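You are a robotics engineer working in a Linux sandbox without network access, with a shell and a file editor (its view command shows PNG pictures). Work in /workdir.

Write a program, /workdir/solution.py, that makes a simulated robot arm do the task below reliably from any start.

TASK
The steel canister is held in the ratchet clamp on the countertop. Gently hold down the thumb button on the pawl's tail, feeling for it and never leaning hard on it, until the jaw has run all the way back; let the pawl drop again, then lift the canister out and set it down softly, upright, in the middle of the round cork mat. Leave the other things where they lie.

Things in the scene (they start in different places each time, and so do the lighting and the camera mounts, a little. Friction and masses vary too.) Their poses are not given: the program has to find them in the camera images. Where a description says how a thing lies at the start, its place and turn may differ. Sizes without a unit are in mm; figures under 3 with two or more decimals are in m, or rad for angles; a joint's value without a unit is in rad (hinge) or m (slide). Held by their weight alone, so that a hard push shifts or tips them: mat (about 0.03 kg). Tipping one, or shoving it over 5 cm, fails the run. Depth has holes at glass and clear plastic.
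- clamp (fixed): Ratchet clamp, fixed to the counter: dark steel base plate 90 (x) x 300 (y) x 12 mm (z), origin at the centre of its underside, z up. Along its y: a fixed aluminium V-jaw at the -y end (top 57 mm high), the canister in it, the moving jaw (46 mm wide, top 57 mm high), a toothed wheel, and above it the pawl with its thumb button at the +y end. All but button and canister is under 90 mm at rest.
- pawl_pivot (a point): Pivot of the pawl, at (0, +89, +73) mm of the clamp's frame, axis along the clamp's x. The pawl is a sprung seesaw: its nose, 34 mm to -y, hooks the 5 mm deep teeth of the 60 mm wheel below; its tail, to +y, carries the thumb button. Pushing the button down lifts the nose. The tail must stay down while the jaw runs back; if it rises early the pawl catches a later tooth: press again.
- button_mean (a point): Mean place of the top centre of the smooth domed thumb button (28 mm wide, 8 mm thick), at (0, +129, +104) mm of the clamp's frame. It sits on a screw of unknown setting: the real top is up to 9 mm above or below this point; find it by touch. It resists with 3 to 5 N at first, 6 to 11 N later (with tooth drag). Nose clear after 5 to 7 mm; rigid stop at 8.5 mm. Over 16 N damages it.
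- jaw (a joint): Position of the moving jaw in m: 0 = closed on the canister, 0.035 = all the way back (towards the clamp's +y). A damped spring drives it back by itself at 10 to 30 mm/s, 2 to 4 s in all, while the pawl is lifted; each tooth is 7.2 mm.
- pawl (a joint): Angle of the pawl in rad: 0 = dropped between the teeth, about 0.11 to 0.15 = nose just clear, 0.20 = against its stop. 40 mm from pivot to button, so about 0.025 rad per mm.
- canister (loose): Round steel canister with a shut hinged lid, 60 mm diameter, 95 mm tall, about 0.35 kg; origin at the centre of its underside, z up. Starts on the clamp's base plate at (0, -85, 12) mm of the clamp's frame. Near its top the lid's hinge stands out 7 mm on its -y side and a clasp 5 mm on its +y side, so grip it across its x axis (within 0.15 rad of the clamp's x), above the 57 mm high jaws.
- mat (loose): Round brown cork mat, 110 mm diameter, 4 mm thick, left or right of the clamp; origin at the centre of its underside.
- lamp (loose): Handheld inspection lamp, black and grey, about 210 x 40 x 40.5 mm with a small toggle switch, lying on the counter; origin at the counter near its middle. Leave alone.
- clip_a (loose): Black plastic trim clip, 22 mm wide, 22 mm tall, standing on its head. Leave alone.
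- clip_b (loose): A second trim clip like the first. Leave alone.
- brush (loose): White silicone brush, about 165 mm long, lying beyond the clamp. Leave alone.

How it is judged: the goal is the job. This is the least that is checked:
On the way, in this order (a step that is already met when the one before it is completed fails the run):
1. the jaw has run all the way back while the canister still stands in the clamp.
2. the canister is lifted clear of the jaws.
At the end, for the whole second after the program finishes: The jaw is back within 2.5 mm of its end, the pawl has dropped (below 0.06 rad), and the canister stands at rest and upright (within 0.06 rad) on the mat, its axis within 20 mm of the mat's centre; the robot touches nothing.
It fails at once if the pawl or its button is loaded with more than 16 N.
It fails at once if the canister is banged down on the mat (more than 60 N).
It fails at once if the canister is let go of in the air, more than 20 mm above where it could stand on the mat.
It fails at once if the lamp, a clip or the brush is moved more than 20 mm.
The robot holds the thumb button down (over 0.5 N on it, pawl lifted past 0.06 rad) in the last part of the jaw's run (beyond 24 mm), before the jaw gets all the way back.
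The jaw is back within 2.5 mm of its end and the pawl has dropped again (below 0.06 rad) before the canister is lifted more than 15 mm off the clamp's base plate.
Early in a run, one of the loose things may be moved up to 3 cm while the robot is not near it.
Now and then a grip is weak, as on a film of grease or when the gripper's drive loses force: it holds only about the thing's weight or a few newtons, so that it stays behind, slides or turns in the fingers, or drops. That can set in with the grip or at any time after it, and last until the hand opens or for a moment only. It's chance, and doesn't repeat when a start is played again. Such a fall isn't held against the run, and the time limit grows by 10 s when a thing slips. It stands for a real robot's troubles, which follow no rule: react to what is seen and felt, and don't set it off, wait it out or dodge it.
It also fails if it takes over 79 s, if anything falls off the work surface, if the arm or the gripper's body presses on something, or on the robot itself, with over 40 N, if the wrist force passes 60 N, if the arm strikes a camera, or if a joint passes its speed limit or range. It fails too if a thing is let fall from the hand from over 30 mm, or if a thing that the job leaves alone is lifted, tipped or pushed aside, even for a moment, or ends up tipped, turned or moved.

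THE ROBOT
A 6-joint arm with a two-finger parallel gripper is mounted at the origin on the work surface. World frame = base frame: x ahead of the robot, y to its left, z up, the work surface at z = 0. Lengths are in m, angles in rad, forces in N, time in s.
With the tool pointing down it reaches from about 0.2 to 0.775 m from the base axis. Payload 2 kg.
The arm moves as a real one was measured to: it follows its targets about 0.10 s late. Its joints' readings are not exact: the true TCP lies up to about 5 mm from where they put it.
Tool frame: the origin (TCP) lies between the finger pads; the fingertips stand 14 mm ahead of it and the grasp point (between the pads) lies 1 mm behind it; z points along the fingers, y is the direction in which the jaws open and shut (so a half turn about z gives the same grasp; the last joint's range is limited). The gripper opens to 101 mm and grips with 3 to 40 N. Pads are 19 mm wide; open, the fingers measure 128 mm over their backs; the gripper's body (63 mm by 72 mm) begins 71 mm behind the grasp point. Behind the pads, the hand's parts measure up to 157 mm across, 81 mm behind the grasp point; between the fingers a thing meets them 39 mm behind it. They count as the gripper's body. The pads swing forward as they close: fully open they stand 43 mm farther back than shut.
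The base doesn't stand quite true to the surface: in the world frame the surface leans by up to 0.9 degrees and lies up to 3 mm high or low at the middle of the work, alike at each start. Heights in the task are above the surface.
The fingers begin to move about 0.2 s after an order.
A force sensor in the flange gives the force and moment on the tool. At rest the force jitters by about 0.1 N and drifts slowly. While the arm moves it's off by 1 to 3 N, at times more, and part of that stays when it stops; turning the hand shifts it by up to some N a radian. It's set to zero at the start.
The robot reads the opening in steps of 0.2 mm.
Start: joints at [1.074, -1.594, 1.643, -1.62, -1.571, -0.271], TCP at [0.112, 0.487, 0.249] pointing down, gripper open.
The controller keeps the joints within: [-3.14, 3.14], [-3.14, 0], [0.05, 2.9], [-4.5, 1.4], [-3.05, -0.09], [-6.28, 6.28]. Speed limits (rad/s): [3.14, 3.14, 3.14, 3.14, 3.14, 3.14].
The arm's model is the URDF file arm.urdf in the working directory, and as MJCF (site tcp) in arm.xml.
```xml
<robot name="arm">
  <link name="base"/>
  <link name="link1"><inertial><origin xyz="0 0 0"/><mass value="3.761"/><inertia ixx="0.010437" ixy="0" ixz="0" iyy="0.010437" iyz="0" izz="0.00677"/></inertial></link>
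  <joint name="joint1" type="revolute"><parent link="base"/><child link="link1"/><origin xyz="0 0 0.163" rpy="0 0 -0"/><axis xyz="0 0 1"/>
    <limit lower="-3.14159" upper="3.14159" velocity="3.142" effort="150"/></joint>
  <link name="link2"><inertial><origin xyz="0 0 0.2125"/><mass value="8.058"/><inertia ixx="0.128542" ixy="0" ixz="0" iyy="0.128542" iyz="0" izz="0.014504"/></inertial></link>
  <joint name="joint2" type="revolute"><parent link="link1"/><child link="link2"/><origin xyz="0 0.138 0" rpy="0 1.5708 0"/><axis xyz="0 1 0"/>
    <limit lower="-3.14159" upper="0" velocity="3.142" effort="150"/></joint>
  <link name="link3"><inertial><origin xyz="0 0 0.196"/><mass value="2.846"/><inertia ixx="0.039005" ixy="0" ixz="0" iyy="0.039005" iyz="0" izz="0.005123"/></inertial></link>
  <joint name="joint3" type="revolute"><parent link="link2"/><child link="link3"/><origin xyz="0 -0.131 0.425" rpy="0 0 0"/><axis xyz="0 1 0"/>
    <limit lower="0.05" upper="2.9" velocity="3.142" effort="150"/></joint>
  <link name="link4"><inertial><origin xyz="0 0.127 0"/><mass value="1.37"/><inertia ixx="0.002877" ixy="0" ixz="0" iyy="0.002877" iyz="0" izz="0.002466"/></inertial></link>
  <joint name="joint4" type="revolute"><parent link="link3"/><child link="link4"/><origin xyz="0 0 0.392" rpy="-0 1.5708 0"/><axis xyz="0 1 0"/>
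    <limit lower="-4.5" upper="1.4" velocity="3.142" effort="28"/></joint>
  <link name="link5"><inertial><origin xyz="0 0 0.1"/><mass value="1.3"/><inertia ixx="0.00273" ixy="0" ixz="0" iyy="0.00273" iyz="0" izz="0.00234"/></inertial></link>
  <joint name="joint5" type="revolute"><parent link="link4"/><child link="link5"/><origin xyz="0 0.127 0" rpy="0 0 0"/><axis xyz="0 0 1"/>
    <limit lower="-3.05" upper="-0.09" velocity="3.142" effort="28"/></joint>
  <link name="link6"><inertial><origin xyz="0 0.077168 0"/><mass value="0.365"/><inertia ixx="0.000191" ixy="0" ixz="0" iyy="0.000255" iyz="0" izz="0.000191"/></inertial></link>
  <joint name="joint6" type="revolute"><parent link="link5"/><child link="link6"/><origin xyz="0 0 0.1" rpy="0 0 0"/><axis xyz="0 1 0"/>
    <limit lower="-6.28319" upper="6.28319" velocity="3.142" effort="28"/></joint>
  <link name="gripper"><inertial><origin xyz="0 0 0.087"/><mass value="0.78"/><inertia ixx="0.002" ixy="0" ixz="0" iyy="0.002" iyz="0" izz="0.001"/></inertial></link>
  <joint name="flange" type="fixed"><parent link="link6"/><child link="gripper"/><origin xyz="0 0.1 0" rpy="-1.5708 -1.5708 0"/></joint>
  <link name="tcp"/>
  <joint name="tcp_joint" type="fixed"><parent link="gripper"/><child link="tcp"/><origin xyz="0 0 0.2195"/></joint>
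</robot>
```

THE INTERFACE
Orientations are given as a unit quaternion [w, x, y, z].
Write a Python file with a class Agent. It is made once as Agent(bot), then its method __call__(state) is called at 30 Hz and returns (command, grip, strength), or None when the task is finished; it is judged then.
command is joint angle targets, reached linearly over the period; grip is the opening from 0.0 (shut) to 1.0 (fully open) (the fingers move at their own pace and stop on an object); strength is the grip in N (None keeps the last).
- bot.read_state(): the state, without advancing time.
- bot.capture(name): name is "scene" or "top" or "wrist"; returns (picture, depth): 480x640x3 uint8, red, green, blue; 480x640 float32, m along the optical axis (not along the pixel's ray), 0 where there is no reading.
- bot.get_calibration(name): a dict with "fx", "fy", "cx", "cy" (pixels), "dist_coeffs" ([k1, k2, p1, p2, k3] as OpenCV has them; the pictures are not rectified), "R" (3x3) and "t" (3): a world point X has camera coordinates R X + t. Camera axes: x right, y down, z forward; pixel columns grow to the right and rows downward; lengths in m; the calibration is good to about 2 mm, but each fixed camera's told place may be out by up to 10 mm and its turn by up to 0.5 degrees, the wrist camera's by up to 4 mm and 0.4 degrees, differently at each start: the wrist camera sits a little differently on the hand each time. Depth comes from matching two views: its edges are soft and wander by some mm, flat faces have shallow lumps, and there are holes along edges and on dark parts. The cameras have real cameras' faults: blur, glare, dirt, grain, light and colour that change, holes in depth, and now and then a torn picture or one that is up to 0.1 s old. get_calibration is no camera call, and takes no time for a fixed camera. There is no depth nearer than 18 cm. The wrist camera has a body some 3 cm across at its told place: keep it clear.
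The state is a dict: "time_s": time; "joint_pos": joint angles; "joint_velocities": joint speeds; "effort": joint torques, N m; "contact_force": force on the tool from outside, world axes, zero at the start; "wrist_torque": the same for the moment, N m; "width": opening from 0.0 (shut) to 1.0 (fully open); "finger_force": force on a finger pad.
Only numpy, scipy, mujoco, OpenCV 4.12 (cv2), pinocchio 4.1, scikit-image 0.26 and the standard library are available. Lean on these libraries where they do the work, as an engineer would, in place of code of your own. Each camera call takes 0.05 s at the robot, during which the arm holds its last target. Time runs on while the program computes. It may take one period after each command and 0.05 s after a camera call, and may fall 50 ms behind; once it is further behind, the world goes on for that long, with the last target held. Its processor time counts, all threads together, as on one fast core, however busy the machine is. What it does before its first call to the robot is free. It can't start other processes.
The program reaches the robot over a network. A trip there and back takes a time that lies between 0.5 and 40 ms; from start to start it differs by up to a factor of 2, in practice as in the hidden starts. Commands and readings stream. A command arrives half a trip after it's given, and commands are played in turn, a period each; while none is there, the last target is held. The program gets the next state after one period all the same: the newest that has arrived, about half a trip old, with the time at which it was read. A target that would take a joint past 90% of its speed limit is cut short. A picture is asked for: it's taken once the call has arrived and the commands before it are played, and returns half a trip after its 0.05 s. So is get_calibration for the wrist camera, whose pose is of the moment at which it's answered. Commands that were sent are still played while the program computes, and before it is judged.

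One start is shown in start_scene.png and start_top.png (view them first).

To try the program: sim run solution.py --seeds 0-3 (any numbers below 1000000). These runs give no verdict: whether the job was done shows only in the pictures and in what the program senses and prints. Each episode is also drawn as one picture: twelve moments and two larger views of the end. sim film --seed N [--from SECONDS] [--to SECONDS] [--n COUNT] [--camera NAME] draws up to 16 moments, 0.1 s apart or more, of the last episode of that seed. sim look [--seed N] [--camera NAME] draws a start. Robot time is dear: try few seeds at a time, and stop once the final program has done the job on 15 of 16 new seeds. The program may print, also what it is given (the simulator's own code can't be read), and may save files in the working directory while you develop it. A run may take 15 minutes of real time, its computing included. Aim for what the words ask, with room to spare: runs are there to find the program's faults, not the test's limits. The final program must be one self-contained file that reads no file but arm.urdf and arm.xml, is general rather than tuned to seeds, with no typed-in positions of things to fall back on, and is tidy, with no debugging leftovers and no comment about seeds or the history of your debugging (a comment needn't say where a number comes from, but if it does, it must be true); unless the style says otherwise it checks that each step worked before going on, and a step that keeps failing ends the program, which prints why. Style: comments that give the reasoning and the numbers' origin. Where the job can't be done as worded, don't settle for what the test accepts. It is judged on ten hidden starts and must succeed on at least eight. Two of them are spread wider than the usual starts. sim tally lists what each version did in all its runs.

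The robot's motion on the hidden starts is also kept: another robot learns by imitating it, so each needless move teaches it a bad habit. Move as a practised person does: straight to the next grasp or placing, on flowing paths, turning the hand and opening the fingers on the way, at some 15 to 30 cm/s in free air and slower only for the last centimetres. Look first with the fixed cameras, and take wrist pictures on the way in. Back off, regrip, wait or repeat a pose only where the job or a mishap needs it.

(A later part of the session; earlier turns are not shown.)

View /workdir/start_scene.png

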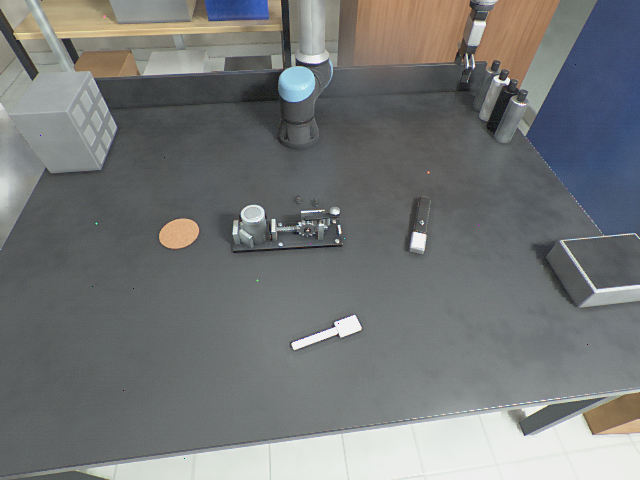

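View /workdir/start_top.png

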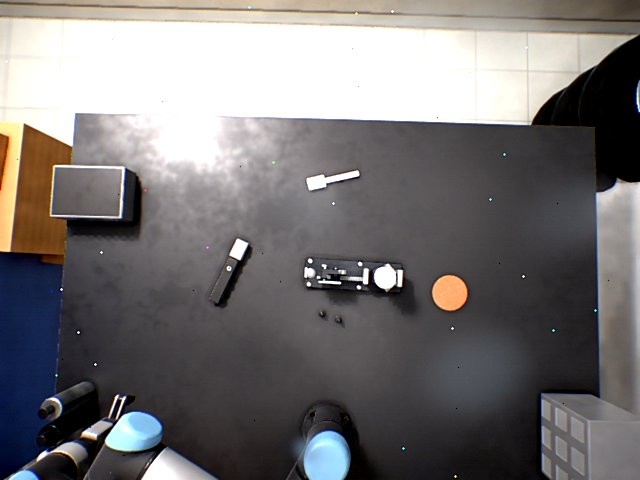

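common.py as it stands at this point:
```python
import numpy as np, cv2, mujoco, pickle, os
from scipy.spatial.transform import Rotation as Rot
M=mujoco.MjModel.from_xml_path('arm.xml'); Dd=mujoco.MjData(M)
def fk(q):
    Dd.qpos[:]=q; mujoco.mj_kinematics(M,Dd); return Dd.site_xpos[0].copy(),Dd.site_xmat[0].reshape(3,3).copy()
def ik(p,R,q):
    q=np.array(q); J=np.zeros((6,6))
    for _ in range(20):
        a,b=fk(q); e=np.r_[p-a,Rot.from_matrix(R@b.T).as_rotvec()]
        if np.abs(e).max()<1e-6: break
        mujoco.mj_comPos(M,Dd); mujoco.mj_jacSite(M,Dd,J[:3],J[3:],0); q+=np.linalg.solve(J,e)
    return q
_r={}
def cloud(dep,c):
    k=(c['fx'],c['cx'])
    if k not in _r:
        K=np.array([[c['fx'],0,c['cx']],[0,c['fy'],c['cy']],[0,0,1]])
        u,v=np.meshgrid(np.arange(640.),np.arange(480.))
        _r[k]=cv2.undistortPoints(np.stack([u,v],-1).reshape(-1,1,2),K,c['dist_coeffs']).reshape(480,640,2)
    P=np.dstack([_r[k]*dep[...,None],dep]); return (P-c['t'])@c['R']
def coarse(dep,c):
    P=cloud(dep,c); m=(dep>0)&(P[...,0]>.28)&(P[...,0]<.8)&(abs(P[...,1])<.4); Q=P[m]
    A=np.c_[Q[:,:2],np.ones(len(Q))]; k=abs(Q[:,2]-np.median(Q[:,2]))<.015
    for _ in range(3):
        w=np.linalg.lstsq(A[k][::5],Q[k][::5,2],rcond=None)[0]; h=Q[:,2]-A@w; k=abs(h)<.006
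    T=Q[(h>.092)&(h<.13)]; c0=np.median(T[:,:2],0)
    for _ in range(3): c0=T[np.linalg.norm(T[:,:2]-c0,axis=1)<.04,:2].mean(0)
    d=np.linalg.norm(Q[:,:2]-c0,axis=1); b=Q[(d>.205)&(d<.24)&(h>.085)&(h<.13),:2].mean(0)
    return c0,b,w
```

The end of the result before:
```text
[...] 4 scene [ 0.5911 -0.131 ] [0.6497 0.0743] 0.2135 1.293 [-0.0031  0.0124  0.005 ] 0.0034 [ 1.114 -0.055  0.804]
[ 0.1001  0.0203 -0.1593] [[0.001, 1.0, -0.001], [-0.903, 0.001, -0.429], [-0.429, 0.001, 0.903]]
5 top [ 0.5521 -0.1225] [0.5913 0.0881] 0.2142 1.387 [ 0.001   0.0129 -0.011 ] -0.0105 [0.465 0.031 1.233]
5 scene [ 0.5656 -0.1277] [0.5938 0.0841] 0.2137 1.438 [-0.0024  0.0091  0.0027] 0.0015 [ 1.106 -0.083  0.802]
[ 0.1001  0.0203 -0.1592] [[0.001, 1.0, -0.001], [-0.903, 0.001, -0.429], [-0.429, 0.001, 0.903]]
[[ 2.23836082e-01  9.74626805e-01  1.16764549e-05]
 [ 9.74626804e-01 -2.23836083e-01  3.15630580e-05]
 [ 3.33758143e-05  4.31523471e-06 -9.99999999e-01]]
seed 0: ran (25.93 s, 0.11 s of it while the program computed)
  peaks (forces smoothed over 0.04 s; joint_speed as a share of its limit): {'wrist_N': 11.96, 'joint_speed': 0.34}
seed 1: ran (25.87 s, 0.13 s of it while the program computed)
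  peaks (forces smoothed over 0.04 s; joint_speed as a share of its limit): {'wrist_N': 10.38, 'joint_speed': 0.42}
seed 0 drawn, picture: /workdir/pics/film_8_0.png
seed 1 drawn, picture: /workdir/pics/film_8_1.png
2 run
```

```bash
cd /workdir; ls data; cat > v1.py <<'E'
from common import *
import glob
import matplotlib; matplotlib.use('Agg'); import matplotlib.pyplot as plt
fig,ax=plt.subplots(2,3,figsize=(20,11))
for j,f in enumerate(sorted(glob.glob('data/p1_*'))):
    log,pics=pickle.load(open(f,'rb'))
    t=np.array([l[1]['time_s'] for l in log]);F=np.array([l[1]['contact_force'] for l in log]);P=np.array([fk(l[1]['joint_pos'])[0] for l in log]);C=np.array([fk(l[2])[0] for l in log])
    ax[j,0].plot(t,F);ax[j,0].plot(t,[l[1]['width']*5 for l in log]);ax[j,0].grid()
    k=np.array([l[0] in('feel','press','hold','up') for l in log])&(P[:,2]<.135)&(t<t[[l[0]=='up' for l in log]][0]+1)
    ax[j,1].plot(P[k,2]*1e3,F[k],'.-');ax[j,1].grid(); ax[j,2].plot(t[k],P[k,2]*1e3,t[k],C[k,2]*1e3,t[k],F[k,2]+110);ax[j,2].grid()
    W=[p for p in pics if p[0]=='wrist' and p[1] in('far','mid','hover','hold','c_far','c_hover')]
    ims=[];
    for p in W:
        Pc=cloud(p[3],p[4]);z=cv2.applyColorMap(np.clip((Pc[...,2]+.02)/.16*255,0,255).astype('u1'),cv2.COLORMAP_TURBO);z[p[3]==0]=0
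        ims.append(np.vstack([p[2][...,::-1],z]))
    cv2.imwrite(f'pics/w{j}.png',np.vstack([np.hstack(ims[:3]),np.hstack(ims[3:])]))
plt.tight_layout();plt.savefig('pics/f.png')
E
python3 v1.py
```

View /workdir/pics/film_8_0.png

```text
p0_0.pkl
p0_1.pkl
p0_2.pkl
p0_3.pkl
p0_4.pkl
p0_5.pkl
p1_599.pkl
p1_644.pkl
Traceback (most recent call last):
  File "/workdir/v1.py", line 3, in <module>
    import matplotlib; matplotlib.use('Agg'); import matplotlib.pyplot as plt
    ^^^^^^^^^^^^^^^^^
ModuleNotFoundError: No module named 'matplotlib'
```

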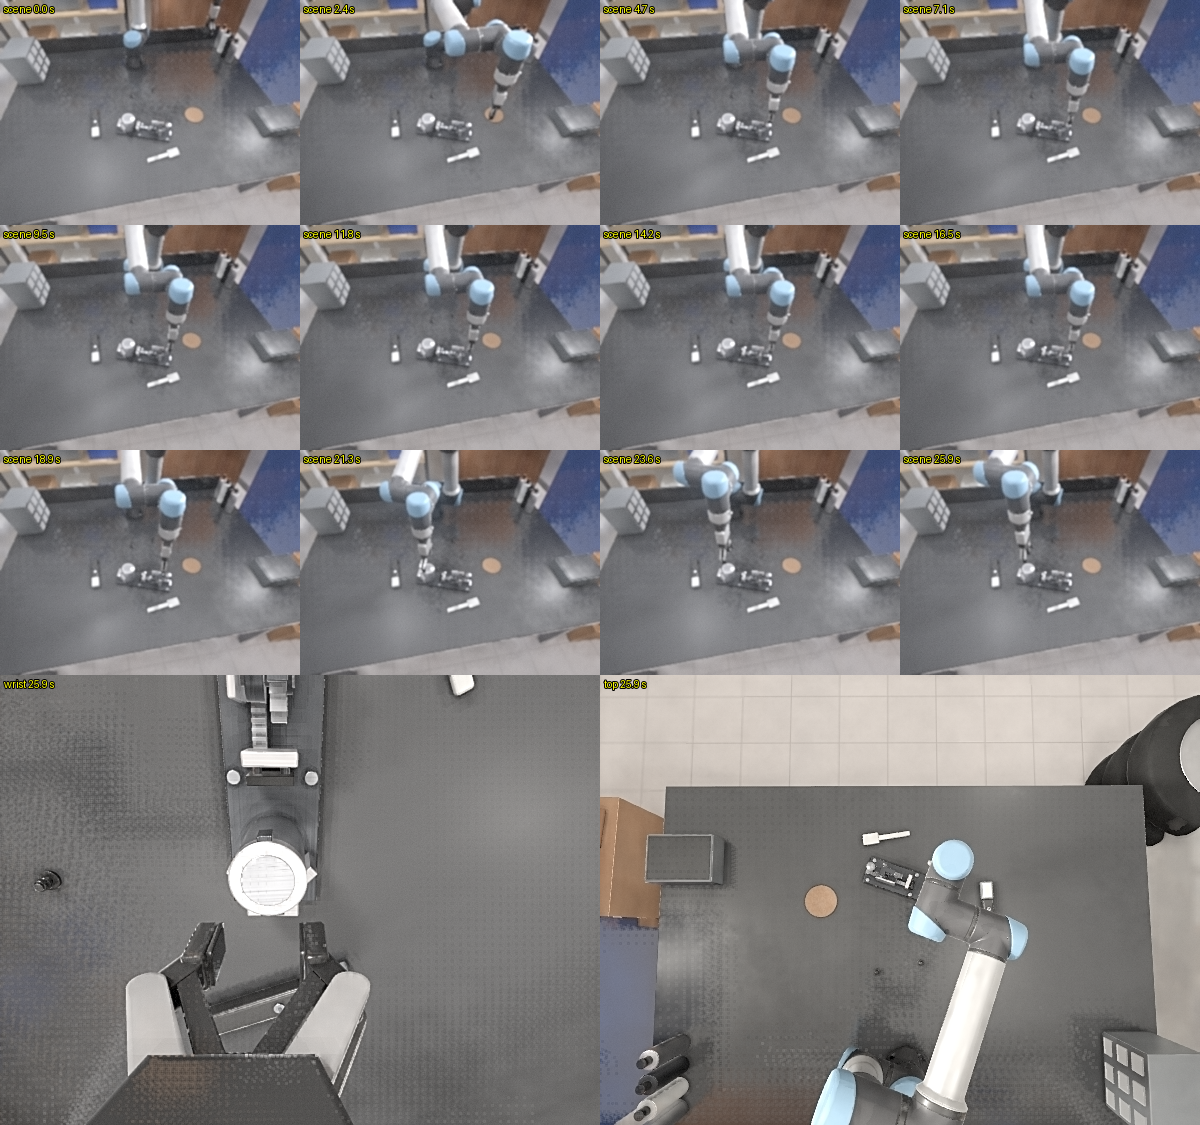

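```bash
cd /workdir; cat > plot.py <<'E'
import numpy as np,cv2
def plot(x,Y,W=640,H=440,title=''):
    Y=np.array(Y,float).reshape(len(x),-1); im=np.full((H,W,3),255,'u1'); x=np.array(x,float)
    x0,x1,y0,y1=x.min(),x.max(),np.nanmin(Y),np.nanmax(Y)+1e-9
    fx=lambda v:(40+(v-x0)/(x1-x0)*(W-50)); fy=lambda v:(H-20-(v-y0)/(y1-y0)*(H-30))
    def tk(a,b):
        s=10**np.floor(np.log10((b-a)/6)); s*=[m for m in(1,2,5,10) if (b-a)/(s*m)<=14][0]; return np.arange(np.ceil(a/s)*s,b,s)
    for v in tk(x0,x1): cv2.line(im,(int(fx(v)),0),(int(fx(v)),H-20),(220,)*3); cv2.putText(im,'%g'%round(v,4),(int(fx(v))-10,H-5),0,.4,(0,0,0))
    for v in tk(y0,y1): cv2.line(im,(40,int(fy(v))),(W,int(fy(v))),(220,)*3); cv2.putText(im,'%g'%round(v,4),(0,int(fy(v))),0,.4,(0,0,0))
    for y,c in zip(Y.T,[(0,0,220),(0,160,0),(220,0,0),(0,0,0),(200,0,200),(0,160,200)]):
        cv2.polylines(im,[np.c_[fx(x),fy(y)].astype('i4')],False,c,1,cv2.LINE_AA)
    cv2.putText(im,title,(50,15),0,.5,(0,0,0)); return im
E
python3 - <<'E'
s=open('/workdir/v1.py').read()
s=s.replace("import matplotlib; matplotlib.use('Agg'); import matplotlib.pyplot as plt\nfig,ax=plt.subplots(2,3,figsize=(20,11))","from plot import plot\nrows=[]")
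L=[l for l in s.split('\n') if 'ax[j,0]' not in l and 'plt.' not in l]
L=[("    rows.append(np.hstack([plot(t,np.c_[F,[l[1]['width']*5 for l in log]]),plot(P[k,2]*1e3,F[k]),plot(t[k],np.c_[P[k,2]*1e3,C[k,2]*1e3,F[k,2]+110])]))" if 'ax[j,1]' in l else l) for l in L]
open('/workdir/v1.py','w').write('\n'.join(L)+"\ncv2.imwrite('pics/f.png',np.vstack(rows))\n")
E
python3 v1.py
```

View /workdir/pics/f.png

View /workdir/pics/w0.png

View /workdir/pics/w1.png

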